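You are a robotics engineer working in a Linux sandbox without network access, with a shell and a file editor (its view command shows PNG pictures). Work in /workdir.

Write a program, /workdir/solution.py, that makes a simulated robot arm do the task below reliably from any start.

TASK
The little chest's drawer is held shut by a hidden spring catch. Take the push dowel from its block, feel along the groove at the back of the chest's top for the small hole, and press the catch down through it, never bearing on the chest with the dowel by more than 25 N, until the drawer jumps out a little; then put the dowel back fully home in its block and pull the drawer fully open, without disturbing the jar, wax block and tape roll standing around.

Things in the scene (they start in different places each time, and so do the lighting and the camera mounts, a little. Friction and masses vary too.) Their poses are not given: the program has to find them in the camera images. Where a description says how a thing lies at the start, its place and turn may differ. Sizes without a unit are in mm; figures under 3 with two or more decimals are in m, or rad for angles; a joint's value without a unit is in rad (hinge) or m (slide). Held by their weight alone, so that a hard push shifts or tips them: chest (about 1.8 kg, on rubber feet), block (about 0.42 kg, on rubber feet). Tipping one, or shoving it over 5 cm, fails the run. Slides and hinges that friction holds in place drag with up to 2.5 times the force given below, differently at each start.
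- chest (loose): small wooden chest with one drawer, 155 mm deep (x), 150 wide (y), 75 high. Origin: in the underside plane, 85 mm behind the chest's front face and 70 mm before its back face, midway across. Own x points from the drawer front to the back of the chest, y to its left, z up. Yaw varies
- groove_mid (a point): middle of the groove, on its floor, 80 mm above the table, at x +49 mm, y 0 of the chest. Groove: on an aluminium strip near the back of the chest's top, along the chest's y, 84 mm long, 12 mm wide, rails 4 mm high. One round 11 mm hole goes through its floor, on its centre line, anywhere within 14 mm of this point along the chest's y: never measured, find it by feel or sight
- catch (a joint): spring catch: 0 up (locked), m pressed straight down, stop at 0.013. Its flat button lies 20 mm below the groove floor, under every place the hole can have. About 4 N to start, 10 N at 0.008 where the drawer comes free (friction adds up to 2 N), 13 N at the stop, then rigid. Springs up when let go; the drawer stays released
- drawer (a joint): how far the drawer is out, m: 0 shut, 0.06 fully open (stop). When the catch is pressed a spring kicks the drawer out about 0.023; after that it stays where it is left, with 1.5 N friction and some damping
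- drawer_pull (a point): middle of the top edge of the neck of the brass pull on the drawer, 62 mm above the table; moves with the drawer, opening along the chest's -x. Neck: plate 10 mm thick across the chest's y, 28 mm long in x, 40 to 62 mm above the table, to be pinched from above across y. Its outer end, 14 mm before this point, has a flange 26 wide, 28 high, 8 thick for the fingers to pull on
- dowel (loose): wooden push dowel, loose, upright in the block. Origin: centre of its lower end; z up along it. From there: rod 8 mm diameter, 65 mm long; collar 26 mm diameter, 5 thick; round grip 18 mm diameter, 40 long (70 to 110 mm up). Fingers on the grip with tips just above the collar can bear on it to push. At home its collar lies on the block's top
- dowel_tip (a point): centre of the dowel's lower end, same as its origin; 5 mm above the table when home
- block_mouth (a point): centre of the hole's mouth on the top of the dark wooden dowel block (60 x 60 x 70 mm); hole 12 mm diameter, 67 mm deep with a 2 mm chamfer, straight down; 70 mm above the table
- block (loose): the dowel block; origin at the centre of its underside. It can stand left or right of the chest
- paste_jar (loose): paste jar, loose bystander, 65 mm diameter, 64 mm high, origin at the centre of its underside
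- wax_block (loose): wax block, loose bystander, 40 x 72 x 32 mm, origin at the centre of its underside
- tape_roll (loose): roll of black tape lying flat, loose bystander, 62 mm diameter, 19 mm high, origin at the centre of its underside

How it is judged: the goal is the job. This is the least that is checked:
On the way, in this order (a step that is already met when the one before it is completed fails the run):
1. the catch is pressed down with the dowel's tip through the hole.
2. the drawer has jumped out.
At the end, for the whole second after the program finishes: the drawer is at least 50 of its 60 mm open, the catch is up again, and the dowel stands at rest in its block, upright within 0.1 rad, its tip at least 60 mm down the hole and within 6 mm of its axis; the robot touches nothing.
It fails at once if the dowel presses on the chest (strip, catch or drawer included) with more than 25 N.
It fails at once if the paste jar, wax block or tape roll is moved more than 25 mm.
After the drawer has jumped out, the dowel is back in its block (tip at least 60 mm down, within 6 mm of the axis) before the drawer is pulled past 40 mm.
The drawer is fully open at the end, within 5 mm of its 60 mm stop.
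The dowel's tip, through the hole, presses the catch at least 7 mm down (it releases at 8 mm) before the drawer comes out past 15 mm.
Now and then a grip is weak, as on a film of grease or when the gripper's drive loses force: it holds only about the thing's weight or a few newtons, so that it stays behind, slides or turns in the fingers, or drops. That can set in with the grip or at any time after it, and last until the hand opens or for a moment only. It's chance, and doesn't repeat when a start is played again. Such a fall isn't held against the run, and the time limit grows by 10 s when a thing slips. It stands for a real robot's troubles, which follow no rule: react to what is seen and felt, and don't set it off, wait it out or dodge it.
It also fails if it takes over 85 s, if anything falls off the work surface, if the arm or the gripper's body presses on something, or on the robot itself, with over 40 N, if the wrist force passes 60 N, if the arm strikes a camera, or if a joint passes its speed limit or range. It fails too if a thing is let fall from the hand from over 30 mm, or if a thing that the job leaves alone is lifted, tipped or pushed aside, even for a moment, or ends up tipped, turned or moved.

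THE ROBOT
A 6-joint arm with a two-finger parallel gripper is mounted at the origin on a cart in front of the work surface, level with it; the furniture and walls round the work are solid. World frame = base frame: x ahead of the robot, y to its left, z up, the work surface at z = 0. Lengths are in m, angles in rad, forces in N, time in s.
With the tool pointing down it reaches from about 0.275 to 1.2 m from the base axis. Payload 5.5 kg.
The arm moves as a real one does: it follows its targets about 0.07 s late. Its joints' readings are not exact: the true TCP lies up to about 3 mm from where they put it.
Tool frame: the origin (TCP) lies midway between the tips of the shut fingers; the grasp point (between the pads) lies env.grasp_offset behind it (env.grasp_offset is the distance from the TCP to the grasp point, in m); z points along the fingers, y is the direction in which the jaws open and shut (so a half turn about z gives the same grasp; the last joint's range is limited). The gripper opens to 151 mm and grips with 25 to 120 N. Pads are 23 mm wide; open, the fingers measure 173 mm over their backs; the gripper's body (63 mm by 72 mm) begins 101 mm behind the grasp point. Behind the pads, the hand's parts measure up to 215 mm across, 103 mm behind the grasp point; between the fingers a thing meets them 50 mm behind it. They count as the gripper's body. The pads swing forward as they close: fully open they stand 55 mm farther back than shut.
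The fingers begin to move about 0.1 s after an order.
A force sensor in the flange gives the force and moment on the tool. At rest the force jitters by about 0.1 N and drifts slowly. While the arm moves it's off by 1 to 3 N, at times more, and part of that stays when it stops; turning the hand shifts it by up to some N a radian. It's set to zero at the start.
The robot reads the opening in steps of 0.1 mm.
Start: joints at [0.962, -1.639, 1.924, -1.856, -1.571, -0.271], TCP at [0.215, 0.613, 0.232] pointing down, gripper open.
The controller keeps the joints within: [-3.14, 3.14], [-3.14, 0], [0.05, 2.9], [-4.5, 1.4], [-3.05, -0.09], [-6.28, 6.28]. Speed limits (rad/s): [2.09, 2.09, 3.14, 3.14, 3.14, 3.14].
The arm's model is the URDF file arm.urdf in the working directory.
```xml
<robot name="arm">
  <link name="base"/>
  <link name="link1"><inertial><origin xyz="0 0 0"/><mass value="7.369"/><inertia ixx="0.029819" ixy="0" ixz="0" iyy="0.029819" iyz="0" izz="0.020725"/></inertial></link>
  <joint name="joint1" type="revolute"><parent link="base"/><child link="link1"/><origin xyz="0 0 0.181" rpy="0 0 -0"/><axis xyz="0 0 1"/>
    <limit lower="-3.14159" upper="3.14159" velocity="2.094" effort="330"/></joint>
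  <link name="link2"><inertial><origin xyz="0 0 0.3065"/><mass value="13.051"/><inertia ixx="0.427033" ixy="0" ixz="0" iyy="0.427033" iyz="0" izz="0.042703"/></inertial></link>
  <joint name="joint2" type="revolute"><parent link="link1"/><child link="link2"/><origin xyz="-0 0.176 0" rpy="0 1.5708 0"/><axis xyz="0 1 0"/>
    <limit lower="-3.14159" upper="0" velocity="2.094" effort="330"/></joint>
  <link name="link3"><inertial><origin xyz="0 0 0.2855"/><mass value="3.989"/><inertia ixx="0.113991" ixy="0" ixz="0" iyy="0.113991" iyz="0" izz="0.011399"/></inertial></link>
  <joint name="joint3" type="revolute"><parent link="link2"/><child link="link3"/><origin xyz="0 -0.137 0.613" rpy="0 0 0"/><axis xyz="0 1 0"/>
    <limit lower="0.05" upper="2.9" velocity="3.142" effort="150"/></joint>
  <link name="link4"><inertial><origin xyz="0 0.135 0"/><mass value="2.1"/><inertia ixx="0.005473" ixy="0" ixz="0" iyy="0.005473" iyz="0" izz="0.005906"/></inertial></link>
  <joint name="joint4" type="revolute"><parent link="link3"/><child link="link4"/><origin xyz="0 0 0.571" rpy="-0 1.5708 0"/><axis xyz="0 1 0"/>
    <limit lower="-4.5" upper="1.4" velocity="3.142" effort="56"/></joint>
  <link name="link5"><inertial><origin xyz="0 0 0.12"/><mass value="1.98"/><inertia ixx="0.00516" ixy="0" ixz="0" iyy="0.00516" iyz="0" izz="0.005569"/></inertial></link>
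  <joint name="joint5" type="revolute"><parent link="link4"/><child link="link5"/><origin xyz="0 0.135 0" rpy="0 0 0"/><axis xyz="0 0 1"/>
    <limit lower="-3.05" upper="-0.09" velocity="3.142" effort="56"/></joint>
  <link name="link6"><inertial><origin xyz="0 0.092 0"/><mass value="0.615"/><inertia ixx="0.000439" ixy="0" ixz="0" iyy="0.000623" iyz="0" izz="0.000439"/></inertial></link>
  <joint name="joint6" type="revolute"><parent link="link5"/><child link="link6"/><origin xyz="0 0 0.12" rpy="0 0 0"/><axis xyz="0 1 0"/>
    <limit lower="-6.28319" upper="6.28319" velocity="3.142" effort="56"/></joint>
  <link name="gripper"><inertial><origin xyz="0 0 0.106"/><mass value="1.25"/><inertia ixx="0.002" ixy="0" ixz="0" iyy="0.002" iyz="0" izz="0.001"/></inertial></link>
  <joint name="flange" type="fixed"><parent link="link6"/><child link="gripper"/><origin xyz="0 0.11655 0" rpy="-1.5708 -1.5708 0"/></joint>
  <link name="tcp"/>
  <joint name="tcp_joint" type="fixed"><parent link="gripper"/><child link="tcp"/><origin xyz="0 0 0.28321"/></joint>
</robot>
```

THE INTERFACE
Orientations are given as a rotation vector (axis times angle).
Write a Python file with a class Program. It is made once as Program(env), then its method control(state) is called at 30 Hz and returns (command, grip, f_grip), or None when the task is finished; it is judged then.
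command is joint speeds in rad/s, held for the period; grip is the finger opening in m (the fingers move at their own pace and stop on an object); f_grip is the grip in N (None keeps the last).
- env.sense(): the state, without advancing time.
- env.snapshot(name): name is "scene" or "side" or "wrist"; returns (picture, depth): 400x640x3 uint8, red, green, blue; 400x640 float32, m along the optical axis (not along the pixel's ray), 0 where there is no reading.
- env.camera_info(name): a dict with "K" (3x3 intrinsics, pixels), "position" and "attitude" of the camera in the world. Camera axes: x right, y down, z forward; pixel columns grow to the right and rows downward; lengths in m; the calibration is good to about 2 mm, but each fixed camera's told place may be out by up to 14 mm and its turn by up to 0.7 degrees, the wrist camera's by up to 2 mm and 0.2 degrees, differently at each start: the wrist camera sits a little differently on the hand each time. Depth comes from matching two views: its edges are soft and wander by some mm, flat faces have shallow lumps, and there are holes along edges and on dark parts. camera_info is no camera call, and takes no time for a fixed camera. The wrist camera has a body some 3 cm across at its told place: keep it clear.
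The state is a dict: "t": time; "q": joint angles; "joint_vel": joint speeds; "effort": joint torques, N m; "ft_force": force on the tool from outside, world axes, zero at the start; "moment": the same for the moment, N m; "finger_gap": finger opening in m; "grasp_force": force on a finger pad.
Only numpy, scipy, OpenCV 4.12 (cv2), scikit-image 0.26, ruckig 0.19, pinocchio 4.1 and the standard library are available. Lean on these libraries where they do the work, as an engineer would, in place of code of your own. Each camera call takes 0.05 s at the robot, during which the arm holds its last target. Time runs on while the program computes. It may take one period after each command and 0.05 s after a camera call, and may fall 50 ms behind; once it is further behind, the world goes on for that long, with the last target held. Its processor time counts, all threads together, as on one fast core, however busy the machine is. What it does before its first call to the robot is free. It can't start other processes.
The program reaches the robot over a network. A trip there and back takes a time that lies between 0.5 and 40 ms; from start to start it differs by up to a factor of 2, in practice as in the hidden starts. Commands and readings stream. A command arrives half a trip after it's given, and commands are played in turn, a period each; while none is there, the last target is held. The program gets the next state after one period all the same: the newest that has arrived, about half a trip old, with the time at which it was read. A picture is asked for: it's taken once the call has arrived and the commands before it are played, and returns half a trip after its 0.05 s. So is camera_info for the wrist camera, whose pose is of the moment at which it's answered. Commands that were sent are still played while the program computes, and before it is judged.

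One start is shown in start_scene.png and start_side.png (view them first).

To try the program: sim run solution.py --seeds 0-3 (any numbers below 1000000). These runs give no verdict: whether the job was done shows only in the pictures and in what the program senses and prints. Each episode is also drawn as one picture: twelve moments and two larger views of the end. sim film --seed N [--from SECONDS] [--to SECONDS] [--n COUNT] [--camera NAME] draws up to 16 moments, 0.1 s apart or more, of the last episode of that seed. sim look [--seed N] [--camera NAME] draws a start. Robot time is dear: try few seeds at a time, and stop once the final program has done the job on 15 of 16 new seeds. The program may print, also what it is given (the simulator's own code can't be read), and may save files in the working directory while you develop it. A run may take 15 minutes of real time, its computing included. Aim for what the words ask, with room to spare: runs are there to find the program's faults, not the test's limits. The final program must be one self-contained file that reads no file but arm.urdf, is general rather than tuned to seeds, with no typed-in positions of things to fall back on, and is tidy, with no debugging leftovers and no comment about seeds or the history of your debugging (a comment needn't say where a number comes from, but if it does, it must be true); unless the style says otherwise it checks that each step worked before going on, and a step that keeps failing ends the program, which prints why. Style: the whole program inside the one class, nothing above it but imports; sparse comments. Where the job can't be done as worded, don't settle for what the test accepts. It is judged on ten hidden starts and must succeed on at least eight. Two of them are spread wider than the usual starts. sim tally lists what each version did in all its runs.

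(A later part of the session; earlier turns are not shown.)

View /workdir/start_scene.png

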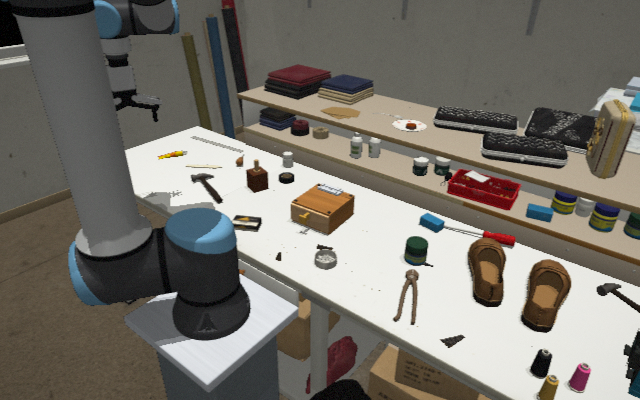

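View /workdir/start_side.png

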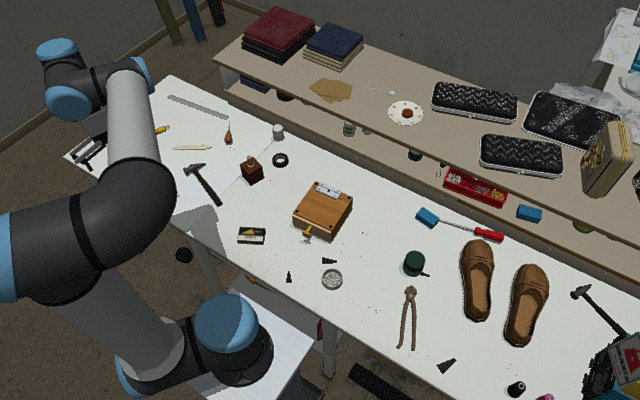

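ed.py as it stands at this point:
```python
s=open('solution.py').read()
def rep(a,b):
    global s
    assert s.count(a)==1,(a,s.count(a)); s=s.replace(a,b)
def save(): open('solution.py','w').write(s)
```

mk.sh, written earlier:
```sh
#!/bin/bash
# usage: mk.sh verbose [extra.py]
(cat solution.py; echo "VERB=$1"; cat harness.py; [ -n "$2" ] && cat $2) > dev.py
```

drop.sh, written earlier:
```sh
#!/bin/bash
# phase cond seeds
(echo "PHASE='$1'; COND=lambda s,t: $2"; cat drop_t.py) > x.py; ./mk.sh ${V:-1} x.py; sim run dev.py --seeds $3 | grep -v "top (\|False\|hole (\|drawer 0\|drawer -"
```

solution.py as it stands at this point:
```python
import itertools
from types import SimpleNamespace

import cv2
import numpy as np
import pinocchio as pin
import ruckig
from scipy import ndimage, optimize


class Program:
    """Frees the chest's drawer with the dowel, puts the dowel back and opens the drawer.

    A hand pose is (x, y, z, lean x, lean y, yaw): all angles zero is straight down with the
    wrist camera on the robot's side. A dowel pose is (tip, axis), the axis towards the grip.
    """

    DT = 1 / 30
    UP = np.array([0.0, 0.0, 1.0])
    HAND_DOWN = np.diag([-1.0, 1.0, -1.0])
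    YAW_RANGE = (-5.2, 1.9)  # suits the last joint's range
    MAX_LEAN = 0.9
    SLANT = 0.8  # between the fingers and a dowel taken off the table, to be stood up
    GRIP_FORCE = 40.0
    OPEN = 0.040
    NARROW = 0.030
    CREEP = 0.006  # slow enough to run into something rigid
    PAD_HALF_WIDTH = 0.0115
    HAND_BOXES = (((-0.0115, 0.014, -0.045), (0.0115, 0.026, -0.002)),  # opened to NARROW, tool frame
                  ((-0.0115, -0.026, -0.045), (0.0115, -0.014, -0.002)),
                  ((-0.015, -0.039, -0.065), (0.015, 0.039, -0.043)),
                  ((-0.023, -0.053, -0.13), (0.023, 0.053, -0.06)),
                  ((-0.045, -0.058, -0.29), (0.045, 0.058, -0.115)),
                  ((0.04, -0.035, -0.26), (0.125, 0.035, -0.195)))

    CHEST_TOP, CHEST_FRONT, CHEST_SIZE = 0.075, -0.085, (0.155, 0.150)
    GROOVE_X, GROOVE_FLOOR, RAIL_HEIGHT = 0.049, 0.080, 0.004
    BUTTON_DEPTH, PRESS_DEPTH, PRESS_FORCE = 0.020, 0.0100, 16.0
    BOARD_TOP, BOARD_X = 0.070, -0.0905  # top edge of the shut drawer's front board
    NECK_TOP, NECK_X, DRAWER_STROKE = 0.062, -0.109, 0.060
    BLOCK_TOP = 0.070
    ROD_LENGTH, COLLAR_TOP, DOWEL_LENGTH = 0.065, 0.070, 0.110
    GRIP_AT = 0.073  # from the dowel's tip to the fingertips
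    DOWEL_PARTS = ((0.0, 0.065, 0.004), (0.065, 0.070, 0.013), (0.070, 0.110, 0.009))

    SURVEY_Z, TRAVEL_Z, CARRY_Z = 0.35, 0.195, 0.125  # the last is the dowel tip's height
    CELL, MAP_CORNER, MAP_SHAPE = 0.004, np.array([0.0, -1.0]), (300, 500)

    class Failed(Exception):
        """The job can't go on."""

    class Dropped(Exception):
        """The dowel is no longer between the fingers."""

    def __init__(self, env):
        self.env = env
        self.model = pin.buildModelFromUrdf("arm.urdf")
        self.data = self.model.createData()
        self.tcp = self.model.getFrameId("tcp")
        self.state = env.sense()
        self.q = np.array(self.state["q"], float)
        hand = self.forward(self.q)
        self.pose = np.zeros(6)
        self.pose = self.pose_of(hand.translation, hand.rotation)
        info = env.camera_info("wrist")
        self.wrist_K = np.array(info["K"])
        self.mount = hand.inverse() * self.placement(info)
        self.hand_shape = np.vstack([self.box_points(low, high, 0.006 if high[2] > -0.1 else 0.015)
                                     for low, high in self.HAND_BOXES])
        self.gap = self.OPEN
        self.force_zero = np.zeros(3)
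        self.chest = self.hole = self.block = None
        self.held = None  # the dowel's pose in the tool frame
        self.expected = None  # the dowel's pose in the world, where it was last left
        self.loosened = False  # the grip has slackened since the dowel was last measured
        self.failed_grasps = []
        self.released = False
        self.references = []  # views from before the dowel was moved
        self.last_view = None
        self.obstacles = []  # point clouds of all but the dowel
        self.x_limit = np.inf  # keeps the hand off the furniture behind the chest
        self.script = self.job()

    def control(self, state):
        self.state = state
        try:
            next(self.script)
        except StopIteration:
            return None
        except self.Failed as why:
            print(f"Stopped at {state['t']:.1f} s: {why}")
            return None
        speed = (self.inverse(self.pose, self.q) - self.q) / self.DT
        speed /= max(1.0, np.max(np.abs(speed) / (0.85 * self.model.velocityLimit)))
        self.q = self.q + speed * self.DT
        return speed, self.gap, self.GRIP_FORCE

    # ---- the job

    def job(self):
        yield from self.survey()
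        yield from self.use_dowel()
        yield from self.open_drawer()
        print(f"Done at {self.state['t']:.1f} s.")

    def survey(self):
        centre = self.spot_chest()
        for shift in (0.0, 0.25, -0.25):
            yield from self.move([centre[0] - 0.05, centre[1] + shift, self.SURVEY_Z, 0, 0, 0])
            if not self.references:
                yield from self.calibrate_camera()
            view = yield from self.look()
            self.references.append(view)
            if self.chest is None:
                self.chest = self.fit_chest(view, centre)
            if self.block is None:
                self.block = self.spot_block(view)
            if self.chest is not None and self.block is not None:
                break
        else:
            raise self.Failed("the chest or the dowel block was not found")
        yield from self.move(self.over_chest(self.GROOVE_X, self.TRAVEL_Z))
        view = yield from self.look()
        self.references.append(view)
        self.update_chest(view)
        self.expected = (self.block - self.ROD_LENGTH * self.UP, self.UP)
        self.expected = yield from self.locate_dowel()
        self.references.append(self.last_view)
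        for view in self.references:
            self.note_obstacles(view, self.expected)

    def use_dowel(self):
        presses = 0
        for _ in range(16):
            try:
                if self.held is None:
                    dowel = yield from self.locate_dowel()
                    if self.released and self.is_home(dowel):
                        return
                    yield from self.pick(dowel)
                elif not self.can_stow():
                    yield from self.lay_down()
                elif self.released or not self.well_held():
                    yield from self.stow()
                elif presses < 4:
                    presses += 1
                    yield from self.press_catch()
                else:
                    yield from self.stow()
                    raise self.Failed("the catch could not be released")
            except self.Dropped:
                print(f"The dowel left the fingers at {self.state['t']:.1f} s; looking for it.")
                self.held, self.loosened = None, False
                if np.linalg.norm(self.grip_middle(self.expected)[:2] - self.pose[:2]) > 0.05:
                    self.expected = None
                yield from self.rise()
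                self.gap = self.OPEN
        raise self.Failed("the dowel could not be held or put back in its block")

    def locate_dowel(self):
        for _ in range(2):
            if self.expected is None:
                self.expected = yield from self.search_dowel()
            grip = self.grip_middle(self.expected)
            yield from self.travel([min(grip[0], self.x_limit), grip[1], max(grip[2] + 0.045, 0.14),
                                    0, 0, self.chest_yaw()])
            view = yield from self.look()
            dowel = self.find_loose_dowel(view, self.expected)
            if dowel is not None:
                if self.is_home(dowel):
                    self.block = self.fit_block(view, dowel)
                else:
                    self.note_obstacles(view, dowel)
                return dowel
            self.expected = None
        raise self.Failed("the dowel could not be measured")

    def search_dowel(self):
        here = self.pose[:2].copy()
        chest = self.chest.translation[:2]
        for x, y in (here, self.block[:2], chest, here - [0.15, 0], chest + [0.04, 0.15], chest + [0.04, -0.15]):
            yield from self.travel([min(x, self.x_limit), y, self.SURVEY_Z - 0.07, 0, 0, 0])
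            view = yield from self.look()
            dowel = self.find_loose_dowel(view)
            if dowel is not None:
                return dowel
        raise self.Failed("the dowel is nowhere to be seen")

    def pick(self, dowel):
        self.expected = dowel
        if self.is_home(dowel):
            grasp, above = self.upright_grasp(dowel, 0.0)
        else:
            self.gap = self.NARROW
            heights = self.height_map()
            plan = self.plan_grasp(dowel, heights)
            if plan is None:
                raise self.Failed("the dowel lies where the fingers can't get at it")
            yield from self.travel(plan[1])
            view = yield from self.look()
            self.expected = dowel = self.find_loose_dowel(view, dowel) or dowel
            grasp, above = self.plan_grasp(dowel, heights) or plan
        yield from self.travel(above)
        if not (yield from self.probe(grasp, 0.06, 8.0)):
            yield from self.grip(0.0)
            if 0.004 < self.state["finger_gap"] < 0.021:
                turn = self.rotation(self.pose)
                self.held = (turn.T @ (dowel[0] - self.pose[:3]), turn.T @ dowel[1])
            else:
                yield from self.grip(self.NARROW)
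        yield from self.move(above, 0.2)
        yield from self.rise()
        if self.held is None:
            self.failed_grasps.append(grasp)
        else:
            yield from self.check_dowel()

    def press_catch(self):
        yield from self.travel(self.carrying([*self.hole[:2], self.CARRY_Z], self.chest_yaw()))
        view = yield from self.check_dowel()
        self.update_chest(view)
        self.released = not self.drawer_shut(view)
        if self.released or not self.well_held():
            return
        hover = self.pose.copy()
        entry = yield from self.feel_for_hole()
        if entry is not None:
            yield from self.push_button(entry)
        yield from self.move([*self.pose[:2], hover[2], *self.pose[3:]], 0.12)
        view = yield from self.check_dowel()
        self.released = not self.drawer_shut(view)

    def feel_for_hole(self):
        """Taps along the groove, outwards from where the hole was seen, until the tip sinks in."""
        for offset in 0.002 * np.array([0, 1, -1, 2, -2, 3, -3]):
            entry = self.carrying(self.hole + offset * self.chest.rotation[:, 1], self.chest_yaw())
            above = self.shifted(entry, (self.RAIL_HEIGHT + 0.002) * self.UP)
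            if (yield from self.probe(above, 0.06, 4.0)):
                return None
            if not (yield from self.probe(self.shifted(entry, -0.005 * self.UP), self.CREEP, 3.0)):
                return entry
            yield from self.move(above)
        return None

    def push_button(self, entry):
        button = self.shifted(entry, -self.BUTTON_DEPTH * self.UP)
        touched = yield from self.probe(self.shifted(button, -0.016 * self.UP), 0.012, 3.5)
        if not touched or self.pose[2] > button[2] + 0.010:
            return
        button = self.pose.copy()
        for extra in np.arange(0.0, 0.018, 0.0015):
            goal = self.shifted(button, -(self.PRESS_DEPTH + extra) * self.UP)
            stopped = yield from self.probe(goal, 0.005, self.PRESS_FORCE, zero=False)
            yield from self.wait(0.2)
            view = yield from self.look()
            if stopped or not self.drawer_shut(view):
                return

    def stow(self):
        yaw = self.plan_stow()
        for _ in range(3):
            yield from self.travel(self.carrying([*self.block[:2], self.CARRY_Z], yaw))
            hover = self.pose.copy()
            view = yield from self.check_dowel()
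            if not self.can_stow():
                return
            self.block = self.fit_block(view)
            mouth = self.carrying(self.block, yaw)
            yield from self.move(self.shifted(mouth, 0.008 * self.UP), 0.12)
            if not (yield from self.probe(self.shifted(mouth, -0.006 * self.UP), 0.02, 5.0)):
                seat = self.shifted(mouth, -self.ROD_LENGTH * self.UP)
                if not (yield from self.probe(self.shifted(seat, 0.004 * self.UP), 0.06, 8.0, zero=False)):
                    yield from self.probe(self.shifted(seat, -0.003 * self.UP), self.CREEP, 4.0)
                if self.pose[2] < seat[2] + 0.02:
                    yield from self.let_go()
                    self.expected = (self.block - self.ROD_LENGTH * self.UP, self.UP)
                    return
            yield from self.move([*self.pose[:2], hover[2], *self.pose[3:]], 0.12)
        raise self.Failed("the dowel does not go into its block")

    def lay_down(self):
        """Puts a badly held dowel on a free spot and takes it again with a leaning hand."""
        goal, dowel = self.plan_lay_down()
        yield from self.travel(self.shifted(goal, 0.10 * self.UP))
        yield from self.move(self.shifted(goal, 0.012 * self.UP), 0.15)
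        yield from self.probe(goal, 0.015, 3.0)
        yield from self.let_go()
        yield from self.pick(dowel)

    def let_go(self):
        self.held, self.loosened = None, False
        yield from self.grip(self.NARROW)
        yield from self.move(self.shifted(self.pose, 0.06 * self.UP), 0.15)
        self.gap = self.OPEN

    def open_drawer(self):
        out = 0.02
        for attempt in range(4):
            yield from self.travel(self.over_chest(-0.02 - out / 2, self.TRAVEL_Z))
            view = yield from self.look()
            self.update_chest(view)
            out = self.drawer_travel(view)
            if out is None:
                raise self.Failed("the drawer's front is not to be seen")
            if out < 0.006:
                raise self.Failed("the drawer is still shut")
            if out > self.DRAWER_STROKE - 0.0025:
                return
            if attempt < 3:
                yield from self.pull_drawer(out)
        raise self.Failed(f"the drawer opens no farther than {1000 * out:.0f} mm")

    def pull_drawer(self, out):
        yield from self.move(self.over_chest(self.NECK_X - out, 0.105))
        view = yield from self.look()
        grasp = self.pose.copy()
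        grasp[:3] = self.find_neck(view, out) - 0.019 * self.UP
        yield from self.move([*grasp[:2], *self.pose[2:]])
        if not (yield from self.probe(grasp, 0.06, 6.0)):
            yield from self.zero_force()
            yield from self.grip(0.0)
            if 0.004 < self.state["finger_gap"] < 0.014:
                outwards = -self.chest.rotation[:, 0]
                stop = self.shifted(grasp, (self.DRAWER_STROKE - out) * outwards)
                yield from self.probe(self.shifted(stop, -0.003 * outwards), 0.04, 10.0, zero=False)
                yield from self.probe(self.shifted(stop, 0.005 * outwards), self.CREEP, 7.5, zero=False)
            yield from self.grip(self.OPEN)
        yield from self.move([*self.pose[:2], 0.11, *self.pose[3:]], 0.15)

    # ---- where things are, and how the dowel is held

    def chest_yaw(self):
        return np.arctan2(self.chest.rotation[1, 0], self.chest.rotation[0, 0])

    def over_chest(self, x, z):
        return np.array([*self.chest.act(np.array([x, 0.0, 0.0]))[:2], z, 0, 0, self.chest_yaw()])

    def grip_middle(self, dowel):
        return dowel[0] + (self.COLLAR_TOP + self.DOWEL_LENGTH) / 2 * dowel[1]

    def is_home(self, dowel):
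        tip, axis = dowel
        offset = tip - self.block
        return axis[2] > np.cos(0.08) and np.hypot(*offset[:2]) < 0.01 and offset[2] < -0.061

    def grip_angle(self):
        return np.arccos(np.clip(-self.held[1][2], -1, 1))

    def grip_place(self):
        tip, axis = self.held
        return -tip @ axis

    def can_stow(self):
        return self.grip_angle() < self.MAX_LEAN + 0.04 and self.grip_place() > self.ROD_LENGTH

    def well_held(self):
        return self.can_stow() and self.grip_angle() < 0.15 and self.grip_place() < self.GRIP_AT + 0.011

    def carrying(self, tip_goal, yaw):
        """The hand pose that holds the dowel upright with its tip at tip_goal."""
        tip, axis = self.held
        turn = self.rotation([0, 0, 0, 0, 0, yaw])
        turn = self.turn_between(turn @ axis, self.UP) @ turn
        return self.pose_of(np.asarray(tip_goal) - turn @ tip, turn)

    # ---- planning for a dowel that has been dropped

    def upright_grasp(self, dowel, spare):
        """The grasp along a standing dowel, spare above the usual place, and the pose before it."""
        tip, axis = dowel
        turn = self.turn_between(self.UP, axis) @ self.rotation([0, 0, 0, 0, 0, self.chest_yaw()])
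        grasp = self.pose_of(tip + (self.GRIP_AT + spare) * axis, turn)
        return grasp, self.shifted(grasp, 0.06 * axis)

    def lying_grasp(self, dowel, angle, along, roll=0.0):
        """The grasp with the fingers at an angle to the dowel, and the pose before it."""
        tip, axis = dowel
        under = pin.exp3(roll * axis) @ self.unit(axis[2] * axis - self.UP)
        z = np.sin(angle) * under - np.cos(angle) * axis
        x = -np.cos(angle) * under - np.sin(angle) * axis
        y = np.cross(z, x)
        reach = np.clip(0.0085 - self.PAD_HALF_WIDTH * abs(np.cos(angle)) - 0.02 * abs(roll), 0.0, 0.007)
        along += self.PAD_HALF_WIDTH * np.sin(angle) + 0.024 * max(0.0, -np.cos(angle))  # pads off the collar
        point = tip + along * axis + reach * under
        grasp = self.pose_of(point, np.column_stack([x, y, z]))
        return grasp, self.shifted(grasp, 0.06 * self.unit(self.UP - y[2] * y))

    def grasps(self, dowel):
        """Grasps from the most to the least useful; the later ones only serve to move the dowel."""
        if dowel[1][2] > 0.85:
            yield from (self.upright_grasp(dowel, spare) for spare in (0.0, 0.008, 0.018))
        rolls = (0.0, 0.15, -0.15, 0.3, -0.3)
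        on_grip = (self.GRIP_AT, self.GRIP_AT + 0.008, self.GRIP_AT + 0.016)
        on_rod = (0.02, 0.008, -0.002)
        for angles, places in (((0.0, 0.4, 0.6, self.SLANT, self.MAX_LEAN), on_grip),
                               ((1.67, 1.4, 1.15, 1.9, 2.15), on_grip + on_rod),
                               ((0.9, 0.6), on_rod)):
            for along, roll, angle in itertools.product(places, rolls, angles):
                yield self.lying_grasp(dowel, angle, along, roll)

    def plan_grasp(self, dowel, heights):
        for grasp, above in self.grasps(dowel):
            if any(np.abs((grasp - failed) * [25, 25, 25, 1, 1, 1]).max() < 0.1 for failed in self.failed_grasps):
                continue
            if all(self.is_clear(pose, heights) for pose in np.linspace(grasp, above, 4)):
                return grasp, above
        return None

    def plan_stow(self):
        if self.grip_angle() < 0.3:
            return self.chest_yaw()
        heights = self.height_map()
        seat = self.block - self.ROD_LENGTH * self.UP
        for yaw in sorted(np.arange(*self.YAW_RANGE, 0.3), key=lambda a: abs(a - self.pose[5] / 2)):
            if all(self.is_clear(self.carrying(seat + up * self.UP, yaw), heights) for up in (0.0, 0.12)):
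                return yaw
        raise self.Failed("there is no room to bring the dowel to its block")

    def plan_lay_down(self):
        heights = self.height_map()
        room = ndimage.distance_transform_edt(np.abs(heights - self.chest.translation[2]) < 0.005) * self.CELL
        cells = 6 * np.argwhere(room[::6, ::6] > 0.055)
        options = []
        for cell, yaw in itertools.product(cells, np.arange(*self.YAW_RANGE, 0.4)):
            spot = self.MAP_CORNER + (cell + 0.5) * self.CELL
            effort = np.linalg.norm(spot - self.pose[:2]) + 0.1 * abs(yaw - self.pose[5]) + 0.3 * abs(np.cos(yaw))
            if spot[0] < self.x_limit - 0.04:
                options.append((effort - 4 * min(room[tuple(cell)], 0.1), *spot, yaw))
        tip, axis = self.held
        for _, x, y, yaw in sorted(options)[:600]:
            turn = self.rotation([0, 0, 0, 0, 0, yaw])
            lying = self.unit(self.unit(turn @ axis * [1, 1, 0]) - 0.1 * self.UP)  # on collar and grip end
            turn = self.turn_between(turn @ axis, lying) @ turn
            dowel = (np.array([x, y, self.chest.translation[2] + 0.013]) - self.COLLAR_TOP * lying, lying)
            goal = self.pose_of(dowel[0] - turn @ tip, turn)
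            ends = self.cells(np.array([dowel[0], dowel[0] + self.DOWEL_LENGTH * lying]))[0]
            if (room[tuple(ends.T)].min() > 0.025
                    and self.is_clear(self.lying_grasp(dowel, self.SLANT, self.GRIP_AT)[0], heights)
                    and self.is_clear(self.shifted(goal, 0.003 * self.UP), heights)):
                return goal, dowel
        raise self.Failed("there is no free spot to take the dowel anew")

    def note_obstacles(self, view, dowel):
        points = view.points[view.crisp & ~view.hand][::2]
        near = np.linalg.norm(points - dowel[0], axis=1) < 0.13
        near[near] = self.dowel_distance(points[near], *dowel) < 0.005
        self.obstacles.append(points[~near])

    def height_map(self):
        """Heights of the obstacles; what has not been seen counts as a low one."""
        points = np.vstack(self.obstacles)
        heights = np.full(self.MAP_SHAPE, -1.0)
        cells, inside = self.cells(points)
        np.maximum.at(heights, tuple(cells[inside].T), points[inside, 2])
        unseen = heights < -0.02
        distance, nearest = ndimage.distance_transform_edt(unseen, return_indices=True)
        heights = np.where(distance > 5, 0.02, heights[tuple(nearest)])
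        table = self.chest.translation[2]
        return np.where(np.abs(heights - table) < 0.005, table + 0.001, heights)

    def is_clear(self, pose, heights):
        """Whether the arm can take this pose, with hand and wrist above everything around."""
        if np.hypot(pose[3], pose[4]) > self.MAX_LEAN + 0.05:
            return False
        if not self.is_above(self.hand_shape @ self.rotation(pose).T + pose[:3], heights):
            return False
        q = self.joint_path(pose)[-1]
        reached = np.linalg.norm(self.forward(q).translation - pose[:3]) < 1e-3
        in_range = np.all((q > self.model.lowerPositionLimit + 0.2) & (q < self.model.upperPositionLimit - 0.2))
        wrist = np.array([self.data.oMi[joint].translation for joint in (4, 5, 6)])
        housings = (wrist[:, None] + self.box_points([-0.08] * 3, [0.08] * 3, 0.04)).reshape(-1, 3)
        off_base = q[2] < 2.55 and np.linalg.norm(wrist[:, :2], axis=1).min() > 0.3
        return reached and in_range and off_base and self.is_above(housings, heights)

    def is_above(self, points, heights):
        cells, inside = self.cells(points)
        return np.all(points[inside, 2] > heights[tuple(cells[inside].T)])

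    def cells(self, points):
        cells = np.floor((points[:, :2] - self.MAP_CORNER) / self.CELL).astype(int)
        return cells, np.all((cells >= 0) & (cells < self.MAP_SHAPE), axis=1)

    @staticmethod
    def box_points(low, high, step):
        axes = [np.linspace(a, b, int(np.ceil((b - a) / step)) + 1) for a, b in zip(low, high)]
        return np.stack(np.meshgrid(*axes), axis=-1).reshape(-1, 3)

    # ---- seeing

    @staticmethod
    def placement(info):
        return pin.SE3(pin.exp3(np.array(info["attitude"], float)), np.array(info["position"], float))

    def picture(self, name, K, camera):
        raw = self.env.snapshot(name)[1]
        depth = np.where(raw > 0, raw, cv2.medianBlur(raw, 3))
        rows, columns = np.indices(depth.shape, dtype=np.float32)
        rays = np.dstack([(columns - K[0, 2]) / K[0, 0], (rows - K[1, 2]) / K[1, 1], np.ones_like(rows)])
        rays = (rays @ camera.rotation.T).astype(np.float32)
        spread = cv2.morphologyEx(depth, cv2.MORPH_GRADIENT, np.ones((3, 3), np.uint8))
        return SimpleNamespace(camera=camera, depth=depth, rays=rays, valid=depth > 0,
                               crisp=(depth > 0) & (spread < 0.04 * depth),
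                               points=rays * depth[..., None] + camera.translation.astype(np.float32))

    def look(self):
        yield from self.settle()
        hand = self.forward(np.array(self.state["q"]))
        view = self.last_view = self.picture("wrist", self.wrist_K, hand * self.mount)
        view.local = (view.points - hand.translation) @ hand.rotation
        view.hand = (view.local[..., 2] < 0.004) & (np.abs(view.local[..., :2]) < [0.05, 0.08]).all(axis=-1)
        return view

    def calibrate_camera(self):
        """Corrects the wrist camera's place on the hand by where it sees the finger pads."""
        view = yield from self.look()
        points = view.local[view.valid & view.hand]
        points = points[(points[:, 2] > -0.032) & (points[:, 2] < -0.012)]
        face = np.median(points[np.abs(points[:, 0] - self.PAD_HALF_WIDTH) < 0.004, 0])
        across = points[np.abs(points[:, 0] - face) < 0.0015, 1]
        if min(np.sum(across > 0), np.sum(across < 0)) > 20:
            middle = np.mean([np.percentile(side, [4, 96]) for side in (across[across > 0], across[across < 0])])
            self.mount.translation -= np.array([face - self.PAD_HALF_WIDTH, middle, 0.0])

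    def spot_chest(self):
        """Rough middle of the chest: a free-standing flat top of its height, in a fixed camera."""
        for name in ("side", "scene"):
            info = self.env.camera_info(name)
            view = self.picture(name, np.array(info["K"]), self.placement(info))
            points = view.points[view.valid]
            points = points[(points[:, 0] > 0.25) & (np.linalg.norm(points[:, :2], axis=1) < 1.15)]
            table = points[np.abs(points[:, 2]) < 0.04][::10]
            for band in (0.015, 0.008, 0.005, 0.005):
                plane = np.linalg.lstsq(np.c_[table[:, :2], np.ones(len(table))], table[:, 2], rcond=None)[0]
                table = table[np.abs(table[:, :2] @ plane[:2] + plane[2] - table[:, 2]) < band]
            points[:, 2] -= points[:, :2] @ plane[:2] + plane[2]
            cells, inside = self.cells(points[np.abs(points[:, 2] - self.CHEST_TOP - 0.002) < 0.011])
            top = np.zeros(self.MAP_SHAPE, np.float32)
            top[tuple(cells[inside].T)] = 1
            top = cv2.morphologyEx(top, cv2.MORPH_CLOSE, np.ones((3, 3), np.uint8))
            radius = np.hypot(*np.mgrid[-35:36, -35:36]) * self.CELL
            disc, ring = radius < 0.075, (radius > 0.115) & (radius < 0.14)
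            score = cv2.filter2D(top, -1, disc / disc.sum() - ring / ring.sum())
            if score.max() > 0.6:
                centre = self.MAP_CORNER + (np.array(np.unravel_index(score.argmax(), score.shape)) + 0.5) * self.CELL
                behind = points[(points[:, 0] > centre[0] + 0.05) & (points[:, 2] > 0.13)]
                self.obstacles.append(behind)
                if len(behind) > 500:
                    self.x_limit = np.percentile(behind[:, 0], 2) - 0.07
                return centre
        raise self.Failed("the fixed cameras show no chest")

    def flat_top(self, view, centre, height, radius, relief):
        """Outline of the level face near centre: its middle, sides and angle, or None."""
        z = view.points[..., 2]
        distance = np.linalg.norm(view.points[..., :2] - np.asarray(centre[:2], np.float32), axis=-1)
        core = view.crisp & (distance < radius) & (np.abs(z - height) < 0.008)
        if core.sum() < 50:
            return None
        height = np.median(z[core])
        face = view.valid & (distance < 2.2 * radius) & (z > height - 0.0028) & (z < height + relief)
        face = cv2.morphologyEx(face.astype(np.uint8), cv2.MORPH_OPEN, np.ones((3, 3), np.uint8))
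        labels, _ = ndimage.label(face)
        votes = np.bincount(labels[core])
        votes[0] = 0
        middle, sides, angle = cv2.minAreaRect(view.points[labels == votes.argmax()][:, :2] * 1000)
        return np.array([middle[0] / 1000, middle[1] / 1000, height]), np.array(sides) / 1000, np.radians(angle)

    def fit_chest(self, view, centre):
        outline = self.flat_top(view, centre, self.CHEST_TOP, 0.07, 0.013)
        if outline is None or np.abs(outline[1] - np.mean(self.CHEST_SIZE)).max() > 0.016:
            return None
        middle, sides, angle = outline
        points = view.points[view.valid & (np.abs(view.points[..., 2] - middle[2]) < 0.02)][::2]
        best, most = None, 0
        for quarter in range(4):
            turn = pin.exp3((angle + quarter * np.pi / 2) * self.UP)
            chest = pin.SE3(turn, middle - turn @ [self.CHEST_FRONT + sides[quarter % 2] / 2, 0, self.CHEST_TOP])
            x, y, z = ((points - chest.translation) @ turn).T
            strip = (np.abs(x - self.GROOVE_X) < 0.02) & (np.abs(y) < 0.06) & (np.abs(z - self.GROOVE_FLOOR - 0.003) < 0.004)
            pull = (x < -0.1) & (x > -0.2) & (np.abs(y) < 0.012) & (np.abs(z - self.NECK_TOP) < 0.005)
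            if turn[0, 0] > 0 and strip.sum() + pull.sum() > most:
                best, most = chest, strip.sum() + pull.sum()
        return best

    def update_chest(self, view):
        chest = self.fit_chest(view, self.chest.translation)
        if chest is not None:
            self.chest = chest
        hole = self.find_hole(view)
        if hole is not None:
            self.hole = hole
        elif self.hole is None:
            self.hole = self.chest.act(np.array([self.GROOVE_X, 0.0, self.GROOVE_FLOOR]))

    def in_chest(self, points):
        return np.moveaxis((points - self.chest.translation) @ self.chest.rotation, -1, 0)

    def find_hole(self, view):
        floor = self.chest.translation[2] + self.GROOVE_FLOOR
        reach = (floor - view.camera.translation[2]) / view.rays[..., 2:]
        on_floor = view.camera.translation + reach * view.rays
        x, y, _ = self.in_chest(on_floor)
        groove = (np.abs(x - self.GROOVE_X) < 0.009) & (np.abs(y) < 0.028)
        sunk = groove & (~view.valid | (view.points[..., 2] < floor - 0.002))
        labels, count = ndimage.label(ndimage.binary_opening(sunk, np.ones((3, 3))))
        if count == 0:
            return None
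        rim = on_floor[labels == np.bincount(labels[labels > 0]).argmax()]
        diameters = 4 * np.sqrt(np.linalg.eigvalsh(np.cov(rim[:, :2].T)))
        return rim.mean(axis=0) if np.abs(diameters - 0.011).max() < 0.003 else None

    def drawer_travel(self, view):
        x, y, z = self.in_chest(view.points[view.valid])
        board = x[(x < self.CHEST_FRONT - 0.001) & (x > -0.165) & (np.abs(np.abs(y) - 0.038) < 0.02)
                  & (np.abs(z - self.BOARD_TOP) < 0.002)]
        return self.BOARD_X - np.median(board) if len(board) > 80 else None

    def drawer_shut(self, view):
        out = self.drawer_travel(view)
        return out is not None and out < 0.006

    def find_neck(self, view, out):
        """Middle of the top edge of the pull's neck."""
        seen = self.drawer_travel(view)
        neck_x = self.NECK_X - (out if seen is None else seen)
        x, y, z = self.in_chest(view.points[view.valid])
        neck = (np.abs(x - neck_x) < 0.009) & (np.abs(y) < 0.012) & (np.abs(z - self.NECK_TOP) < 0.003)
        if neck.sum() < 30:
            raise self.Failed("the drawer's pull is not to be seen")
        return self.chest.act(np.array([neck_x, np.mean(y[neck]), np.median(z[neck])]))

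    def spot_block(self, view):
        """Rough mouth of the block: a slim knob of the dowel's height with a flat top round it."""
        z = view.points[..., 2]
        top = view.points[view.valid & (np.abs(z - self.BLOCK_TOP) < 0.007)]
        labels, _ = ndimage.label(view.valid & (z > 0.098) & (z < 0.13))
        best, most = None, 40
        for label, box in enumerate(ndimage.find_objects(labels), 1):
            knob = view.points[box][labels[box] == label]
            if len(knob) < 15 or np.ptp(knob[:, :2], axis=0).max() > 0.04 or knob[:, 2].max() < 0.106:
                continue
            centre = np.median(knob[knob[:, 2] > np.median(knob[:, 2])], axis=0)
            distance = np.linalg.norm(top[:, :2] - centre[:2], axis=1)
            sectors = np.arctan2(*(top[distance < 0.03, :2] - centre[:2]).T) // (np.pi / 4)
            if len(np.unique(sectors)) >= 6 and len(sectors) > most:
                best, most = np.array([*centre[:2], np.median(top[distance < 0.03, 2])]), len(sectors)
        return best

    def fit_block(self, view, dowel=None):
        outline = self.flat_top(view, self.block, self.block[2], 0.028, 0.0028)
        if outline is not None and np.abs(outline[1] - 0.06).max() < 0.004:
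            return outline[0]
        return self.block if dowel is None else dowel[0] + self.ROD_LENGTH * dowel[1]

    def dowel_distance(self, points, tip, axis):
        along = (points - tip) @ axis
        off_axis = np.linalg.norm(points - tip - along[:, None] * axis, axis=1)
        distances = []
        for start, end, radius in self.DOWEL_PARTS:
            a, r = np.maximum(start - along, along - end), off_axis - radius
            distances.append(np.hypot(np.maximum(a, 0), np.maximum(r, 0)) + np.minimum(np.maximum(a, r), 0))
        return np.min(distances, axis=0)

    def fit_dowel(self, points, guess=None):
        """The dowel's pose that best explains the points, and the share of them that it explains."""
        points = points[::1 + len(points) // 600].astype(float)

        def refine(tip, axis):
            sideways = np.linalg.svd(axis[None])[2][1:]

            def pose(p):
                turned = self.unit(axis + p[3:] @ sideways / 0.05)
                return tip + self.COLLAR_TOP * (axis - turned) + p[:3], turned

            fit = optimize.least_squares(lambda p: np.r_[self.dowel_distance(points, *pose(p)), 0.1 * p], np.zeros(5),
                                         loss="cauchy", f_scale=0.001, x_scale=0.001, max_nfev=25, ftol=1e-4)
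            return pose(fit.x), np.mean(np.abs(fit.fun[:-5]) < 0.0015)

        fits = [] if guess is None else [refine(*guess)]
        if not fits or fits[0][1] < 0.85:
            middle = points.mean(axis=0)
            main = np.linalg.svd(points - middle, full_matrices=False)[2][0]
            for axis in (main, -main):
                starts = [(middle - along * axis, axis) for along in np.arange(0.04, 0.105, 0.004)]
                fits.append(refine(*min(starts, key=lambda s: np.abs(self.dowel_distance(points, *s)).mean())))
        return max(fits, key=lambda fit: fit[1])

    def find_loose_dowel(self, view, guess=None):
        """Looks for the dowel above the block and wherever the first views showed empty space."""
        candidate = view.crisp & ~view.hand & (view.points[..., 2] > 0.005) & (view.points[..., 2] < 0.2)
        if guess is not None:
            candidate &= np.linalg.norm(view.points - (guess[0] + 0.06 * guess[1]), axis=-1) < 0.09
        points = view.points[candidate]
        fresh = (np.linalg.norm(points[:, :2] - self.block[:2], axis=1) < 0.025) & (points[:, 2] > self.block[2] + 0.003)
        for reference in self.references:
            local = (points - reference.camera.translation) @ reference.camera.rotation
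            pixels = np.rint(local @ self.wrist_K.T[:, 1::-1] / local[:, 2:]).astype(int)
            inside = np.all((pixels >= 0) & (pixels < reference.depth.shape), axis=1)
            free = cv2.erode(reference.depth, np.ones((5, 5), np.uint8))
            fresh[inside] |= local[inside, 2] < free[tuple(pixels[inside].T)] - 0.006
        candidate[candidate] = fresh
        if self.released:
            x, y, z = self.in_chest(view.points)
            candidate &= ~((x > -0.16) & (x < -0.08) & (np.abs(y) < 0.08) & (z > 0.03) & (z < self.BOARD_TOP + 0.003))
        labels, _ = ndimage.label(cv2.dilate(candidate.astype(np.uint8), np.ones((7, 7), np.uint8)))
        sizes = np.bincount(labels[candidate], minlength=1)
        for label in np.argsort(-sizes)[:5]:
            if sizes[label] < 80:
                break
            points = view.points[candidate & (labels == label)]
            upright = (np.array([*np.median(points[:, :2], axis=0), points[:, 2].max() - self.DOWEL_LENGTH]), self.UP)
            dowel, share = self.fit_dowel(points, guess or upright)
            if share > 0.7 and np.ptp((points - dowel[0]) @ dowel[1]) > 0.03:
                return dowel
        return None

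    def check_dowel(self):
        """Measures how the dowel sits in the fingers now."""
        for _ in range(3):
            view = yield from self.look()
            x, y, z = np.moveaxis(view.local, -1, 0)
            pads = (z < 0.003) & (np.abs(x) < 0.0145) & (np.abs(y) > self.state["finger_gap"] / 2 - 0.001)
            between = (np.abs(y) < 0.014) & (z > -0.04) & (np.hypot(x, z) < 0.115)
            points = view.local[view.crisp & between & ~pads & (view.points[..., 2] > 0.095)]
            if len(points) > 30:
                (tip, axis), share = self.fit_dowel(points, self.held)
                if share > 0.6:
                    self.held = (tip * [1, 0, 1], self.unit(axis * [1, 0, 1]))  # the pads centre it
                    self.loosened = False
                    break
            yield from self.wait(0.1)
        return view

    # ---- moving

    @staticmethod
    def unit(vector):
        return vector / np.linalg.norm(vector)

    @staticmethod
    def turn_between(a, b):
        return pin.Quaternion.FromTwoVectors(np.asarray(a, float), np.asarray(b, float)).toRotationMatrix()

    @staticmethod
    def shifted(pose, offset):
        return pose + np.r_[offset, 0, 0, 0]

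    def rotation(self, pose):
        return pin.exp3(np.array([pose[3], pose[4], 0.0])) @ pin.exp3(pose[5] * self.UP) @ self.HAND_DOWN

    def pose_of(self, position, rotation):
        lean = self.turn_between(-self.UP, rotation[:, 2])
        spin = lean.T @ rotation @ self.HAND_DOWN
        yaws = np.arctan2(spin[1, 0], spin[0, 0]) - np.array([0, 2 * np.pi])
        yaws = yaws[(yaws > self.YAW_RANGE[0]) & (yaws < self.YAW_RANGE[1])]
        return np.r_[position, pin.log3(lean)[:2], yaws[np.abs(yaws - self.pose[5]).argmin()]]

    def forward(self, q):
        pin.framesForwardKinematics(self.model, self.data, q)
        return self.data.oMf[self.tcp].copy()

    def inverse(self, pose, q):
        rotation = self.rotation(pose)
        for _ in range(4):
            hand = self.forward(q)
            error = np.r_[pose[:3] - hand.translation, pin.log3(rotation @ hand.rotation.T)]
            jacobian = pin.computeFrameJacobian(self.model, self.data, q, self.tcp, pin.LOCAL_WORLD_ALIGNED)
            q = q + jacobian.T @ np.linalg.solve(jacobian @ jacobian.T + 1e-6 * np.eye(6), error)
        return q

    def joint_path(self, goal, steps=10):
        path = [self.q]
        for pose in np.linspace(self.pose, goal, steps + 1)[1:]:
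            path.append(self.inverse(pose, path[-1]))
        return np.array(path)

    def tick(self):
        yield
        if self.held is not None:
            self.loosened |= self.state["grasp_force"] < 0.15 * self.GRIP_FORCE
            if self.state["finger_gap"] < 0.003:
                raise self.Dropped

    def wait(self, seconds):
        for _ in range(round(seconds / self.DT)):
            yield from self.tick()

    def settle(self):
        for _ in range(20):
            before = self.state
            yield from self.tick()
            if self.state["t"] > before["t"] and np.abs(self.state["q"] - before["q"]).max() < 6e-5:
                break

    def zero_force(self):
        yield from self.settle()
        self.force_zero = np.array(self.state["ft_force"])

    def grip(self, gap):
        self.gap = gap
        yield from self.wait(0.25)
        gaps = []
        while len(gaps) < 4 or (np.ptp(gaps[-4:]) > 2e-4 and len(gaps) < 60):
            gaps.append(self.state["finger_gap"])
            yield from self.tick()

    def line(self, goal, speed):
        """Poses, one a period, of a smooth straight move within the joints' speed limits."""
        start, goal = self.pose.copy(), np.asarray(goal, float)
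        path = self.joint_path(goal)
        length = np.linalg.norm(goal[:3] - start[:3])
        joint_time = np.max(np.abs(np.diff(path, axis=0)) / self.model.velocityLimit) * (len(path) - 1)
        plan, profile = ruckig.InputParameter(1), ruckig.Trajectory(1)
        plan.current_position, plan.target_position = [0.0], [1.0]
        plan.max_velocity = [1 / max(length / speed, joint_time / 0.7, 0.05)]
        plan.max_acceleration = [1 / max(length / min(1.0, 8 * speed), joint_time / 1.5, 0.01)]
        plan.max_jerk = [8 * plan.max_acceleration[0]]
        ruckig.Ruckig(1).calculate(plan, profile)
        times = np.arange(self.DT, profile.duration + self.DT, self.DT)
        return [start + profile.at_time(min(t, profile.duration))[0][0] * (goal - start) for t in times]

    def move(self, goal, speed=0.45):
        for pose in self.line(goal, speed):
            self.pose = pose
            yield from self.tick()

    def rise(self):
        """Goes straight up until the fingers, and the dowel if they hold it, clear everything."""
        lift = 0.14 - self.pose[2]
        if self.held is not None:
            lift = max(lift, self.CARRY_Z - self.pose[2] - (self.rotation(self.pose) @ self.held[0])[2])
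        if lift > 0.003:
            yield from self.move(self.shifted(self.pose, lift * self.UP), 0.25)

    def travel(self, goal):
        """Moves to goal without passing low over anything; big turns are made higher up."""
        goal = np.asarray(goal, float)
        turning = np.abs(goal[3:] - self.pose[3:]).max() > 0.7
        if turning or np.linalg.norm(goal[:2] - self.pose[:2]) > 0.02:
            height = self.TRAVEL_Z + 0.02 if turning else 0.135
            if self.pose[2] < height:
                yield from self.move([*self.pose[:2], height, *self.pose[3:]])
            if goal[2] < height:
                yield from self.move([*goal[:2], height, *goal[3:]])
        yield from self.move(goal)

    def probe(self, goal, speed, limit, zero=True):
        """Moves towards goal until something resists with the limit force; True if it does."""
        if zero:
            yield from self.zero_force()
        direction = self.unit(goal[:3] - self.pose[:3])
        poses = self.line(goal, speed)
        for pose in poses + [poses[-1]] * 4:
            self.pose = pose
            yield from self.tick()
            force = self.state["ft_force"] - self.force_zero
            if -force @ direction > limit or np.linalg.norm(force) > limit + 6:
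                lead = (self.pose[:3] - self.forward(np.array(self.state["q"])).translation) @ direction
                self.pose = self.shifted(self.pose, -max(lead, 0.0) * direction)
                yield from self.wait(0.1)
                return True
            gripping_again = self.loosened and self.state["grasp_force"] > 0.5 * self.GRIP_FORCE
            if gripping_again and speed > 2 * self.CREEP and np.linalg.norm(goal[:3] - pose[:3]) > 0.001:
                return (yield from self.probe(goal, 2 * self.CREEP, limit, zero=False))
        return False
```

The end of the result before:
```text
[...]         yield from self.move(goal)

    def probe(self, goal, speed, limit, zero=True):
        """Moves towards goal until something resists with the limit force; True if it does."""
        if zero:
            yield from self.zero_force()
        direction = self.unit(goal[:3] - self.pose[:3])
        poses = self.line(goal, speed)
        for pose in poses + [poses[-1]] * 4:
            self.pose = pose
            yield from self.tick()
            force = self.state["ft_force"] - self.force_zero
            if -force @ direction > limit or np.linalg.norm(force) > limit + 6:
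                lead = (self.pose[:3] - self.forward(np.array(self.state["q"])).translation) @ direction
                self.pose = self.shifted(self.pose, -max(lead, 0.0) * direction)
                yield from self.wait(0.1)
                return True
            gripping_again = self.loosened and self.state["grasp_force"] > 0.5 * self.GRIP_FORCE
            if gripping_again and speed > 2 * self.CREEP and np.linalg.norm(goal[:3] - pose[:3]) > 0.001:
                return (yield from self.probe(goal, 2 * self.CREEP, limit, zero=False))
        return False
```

```bash
cd /workdir; python - <<'E'
import ed
from ed import *
rep("0.070, -0.0905","0.070, -0.0895")
rep("0.062, -0.109, 0.060","0.062, -0.108, 0.060")
rep("""        for shift in (0.0, 0.25, -0.25):
            yield from self.move([centre[0] - 0.05, centre[1] + shift, self.SURVEY_Z, 0, 0, 0])
""","""        for shift in ((-0.05, 0.0), (-0.1, 0.22), (-0.1, -0.22), (0.04, 0.0)):
            yield from self.move([*(centre + shift), self.SURVEY_Z, 0, 0, 0])
""")
rep("""        yield from self.travel(self.carrying([*self.hole[:2], self.CARRY_Z], self.chest_yaw()))
""","""        yield from self.travel(self.carrying([*self.aim()[:2], self.CARRY_Z], self.chest_yaw()))
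""")
a=ed.s.index("    def feel_for_hole"); b=ed.s.index("    def push_button")
ed.s=ed.s[:a]+'''    def feel_for_hole(self):
        """Taps along the groove, outwards from the likeliest place, until the tip sinks in."""
        steps = 7 if self.hole is None else 3
        height = self.RAIL_HEIGHT + 0.002
        for step in sorted(range(-steps, steps + 1), key=abs):
            entry = self.carrying(self.aim() + 0.002 * step * self.chest.rotation[:, 1], self.chest_yaw())
            if (yield from self.probe(self.shifted(entry, height * self.UP), 0.06, 5.0)):
                return None
            if not (yield from self.probe(self.shifted(entry, -0.005 * self.UP), self.CREEP, 3.0)):
                return entry
            if self.pose[2] < entry[2] + 0.002:
                height = 0.002
            yield from self.move(self.shifted(entry, height * self.UP))
        return None

'''+ed.s[b:]
rep("""            self.hole = hole
        elif self.hole is None:
            self.hole = self.chest.act(np.array([self.GROOVE_X, 0.0, self.GROOVE_FLOOR]))
""","""            self.hole = hole
""")
rep("""    def grip_middle(self""","""    def aim(self):
        middle = self.chest.act(np.array([self.GROOVE_X, 0.0, self.GROOVE_FLOOR]))
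        return middle if self.hole is None else self.hole

    def grip_middle(self""")
rep("""                stop = self.shifted(grasp, (self.DRAWER_STROKE - out) * outwards)
""","""                strain = (self.state["ft_force"] - self.force_zero) / self.STIFFNESS  # from the closing pads
                yield from self.move(self.shifted(self.pose, strain))
                stop = self.shifted(self.pose, (self.DRAWER_STROKE - out) * outwards)
""")
rep("""    PAD_HALF_WIDTH = 0.0115
""","""    STIFFNESS = 25e3  # of hand and arm against something rigid, N/m
    PAD_HALF_WIDTH = 0.0115
""")
rep("> limit + 6:","> limit + 8:")
rep("""        turning = np.abs(goal[3:] - self.pose[3:]).max() > 0.7
        if turning or np.linalg.norm(goal[:2] - self.pose[:2]) > 0.02:
            height = self.TRAVEL_Z + 0.02 if turning else 0.135
""","""        turn = np.abs(goal[3:] - self.pose[3:]).max()
        if turn > 0.2 or np.linalg.norm(goal[:2] - self.pose[:2]) > 0.02:
            height = self.TRAVEL_Z + 0.02 if turn > 0.7 else 0.135
""")
rep("""            strip = (np.abs(x - self.GROOVE_X) < 0.02) & (np.abs(y) < 0.06) & (np.abs(z - self.GROOVE_FLOOR - 0.003) < 0.004)
""","""            strip = (np.abs(x - self.GROOVE_X) < 0.02) & (np.abs(y) < 0.06) & (z > self.GROOVE_FLOOR - 0.001)
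""")
rep("""        fresh = (np.linalg.norm(points[:, :2] - self.block[:2], axis=1) < 0.025) & (points[:, 2] > self.block[2] + 0.003)
""","""        offsets = points - self.block
        fresh = (np.hypot(offsets[:, 0], offsets[:, 1]) < 0.025) & (offsets[:, 2] > 0.003)
""")
ed.save()
E
cat > x.py <<'E'

B2=Program
class Program(B2):
    def find_hole(s,v):
        h=Base.find_hole(s,v); s.p('true hole',None if h is None else s.in_chest(h)); return None
E
./mk.sh 0 x.py; sim run dev.py --seeds 2 | grep -v drawn;  V=0 ./drop.sh stow "t>0.15" 2
```

```text
seed 2: ran (60.98 s, 0.11 s of it while the program computed)
  peaks (forces smoothed over 0.04 s; joint_speed as a share of its limit): {'wrist_N': 12.11, 'joint_speed': 0.67}
  printed:
    3.8 true hole [0.0489 0.0117 0.08  ]
    3.8 locate_dowel
    5.3 locate_dowel
    5.8 pick
    9.6 press_catch
    11.1 true hole [0.0481 0.0123 0.08  ]
    13.6   probe 0.006 3.0 True short mm 4.7 Fmax [-1.7  0.6  5.6] Fend [-1.9  0.6  5.1]
    15.3   probe 0.006 3.0 True short mm 4.7 Fmax [-1.3  0.3  6. ] Fend [-1.3  0.3  5.3]
    17.0   probe 0.006 3.0 True short mm 4.7 Fmax [-1.1 -0.1  5.6] Fend [-0.8 -0.1  4.8]
    18.7   probe 0.006 3.0 True short mm 4.7 Fmax [-0.5  0.5  5.6] Fend [-0.6  0.1  5.1]
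    20.5   probe 0.006 3.0 True short mm 4.7 Fmax [-0.5  0.2  5.4] Fend [-0.5  0.5  4.5]
    22.3   probe 0.006 3.0 True short mm 4.7 Fmax [-0.5 -0.   5.6] Fend [-0.5  0.2  5. ]
    24.1   probe 0.006 3.0 True short mm 4.7 Fmax [-0.7  0.4  5.7] Fend [-0.7  0.2  5.2]
    25.9   probe 0.006 3.0 True short mm 4.6 Fmax [-0.5 -0.1  5.7] Fend [-0.7 -0.3  5.2]
    27.8   probe 0.006 3.0 True short mm 4.6 Fmax [-0.7  0.6  5.1] Fend [-0.7  0.2  4.4]
    29.7   probe 0.006 3.0 True short mm 4.6 Fmax [-1.4  0.   5.4] Fend [-1.2  0.   4.9]
    31.7   probe 0.006 3.0 True short mm 4.5 Fmax [-0.2  0.4  4. ] Fend [-0.3  0.7  3.1]
    33.6   probe 0.006 3.0 True short mm 4.6 Fmax [-1.1  0.2  5.4] Fend [-0.8  0.3  5.3]
    38.1   probe 0.012 3.5 True short mm 15.8 Fmax [-0.6  0.1  7.5] Fend [-0.2  0.1  6.7]
    41.9 stow
    47.6   probe 0.006 4.0 True short mm 3.0 Fmax [-2.5  2.2  9.9] Fend [-2.9  2.1  8.7]
    48.7 locate_dowel
    49.2 open_drawer
    50.6 true hole None
    50.6 pull_drawer
    51.7   drawer 0.0236
    56.8   probe 0.006 7.5 True short mm 4.5 Fmax [ 8.2 -1.7 -7.1] Fend [ 5.2 -1.6 -4.7]
    59.6 true hole [0.0473 0.0126 0.08  ]
    59.6   drawer 0.0605
    Done at 59.6 s.
    data/r217217510.pk
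1 run
seed 2: ran (64.78 s, 0.14 s of it while the program computed)
  peaks (forces smoothed over 0.04 s; joint_speed as a share of its limit): {'wrist_N': 12.06, 'joint_speed': 0.69}
  printed:
    3.8 locate_dowel
    5.3 locate_dowel
    5.8 pick
    9.6 press_catch
    16.1   probe 0.012 3.5 True short mm 15.8 Fmax [-0.9  0.2  8.4] Fend [-0.8  0.5  7.6]
    19.9 stow
    19.9    plan_stow 0.0 -0.1995
    20.0 FORCED DROP [ 0.6695 -0.0125  0.2045  0.0009  0.0044 -0.1995]
    The dowel left the fingers at 20.5 s; looking for it.
    20.5 locate_dowel
    20.5 search_dowel
    22.6 pick
    22.6    plan_grasp 0.04 [ 0.5746 -0.1226  0.01    0.2006 -0.1792  0.2482]
    24.4    plan_grasp 0.04 [ 0.5745 -0.1218  0.0098  0.2041 -0.1775  0.2652]
    28.3 lay_down
    28.3    plan_lay_down 0.19 [ 0.5774 -0.2028  0.0121 -0.2318  0.0068 -1.6   ]
    34.9 pick
    34.9    plan_grasp 0.01 [ 0.5777 -0.1931  0.0138  0.8701 -0.0254 -1.6   ]
    37.9    plan_grasp 0.01 [ 0.5778 -0.1918  0.0128  0.8705 -0.037  -1.6133]
    41.8 stow
    41.8    plan_stow 0.11 -1.9
    48.7   probe 0.006 4.0 True short mm 2.8 Fmax [-1.7  1.9  7.1] Fend [-1.7  1.8  7. ]
    49.8 locate_dowel
    53.1 open_drawer
    54.4 pull_drawer
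    60.6   probe 0.006 7.5 True short mm 4.5 Fmax [ 7.4 -2.2 -7.5] Fend [ 5.2 -1.8 -5.4]
    Done at 63.4 s.
    data/r217364924.pk
seed 2 drawn, picture: /workdir/pics/film_31_2.png
1 run
```

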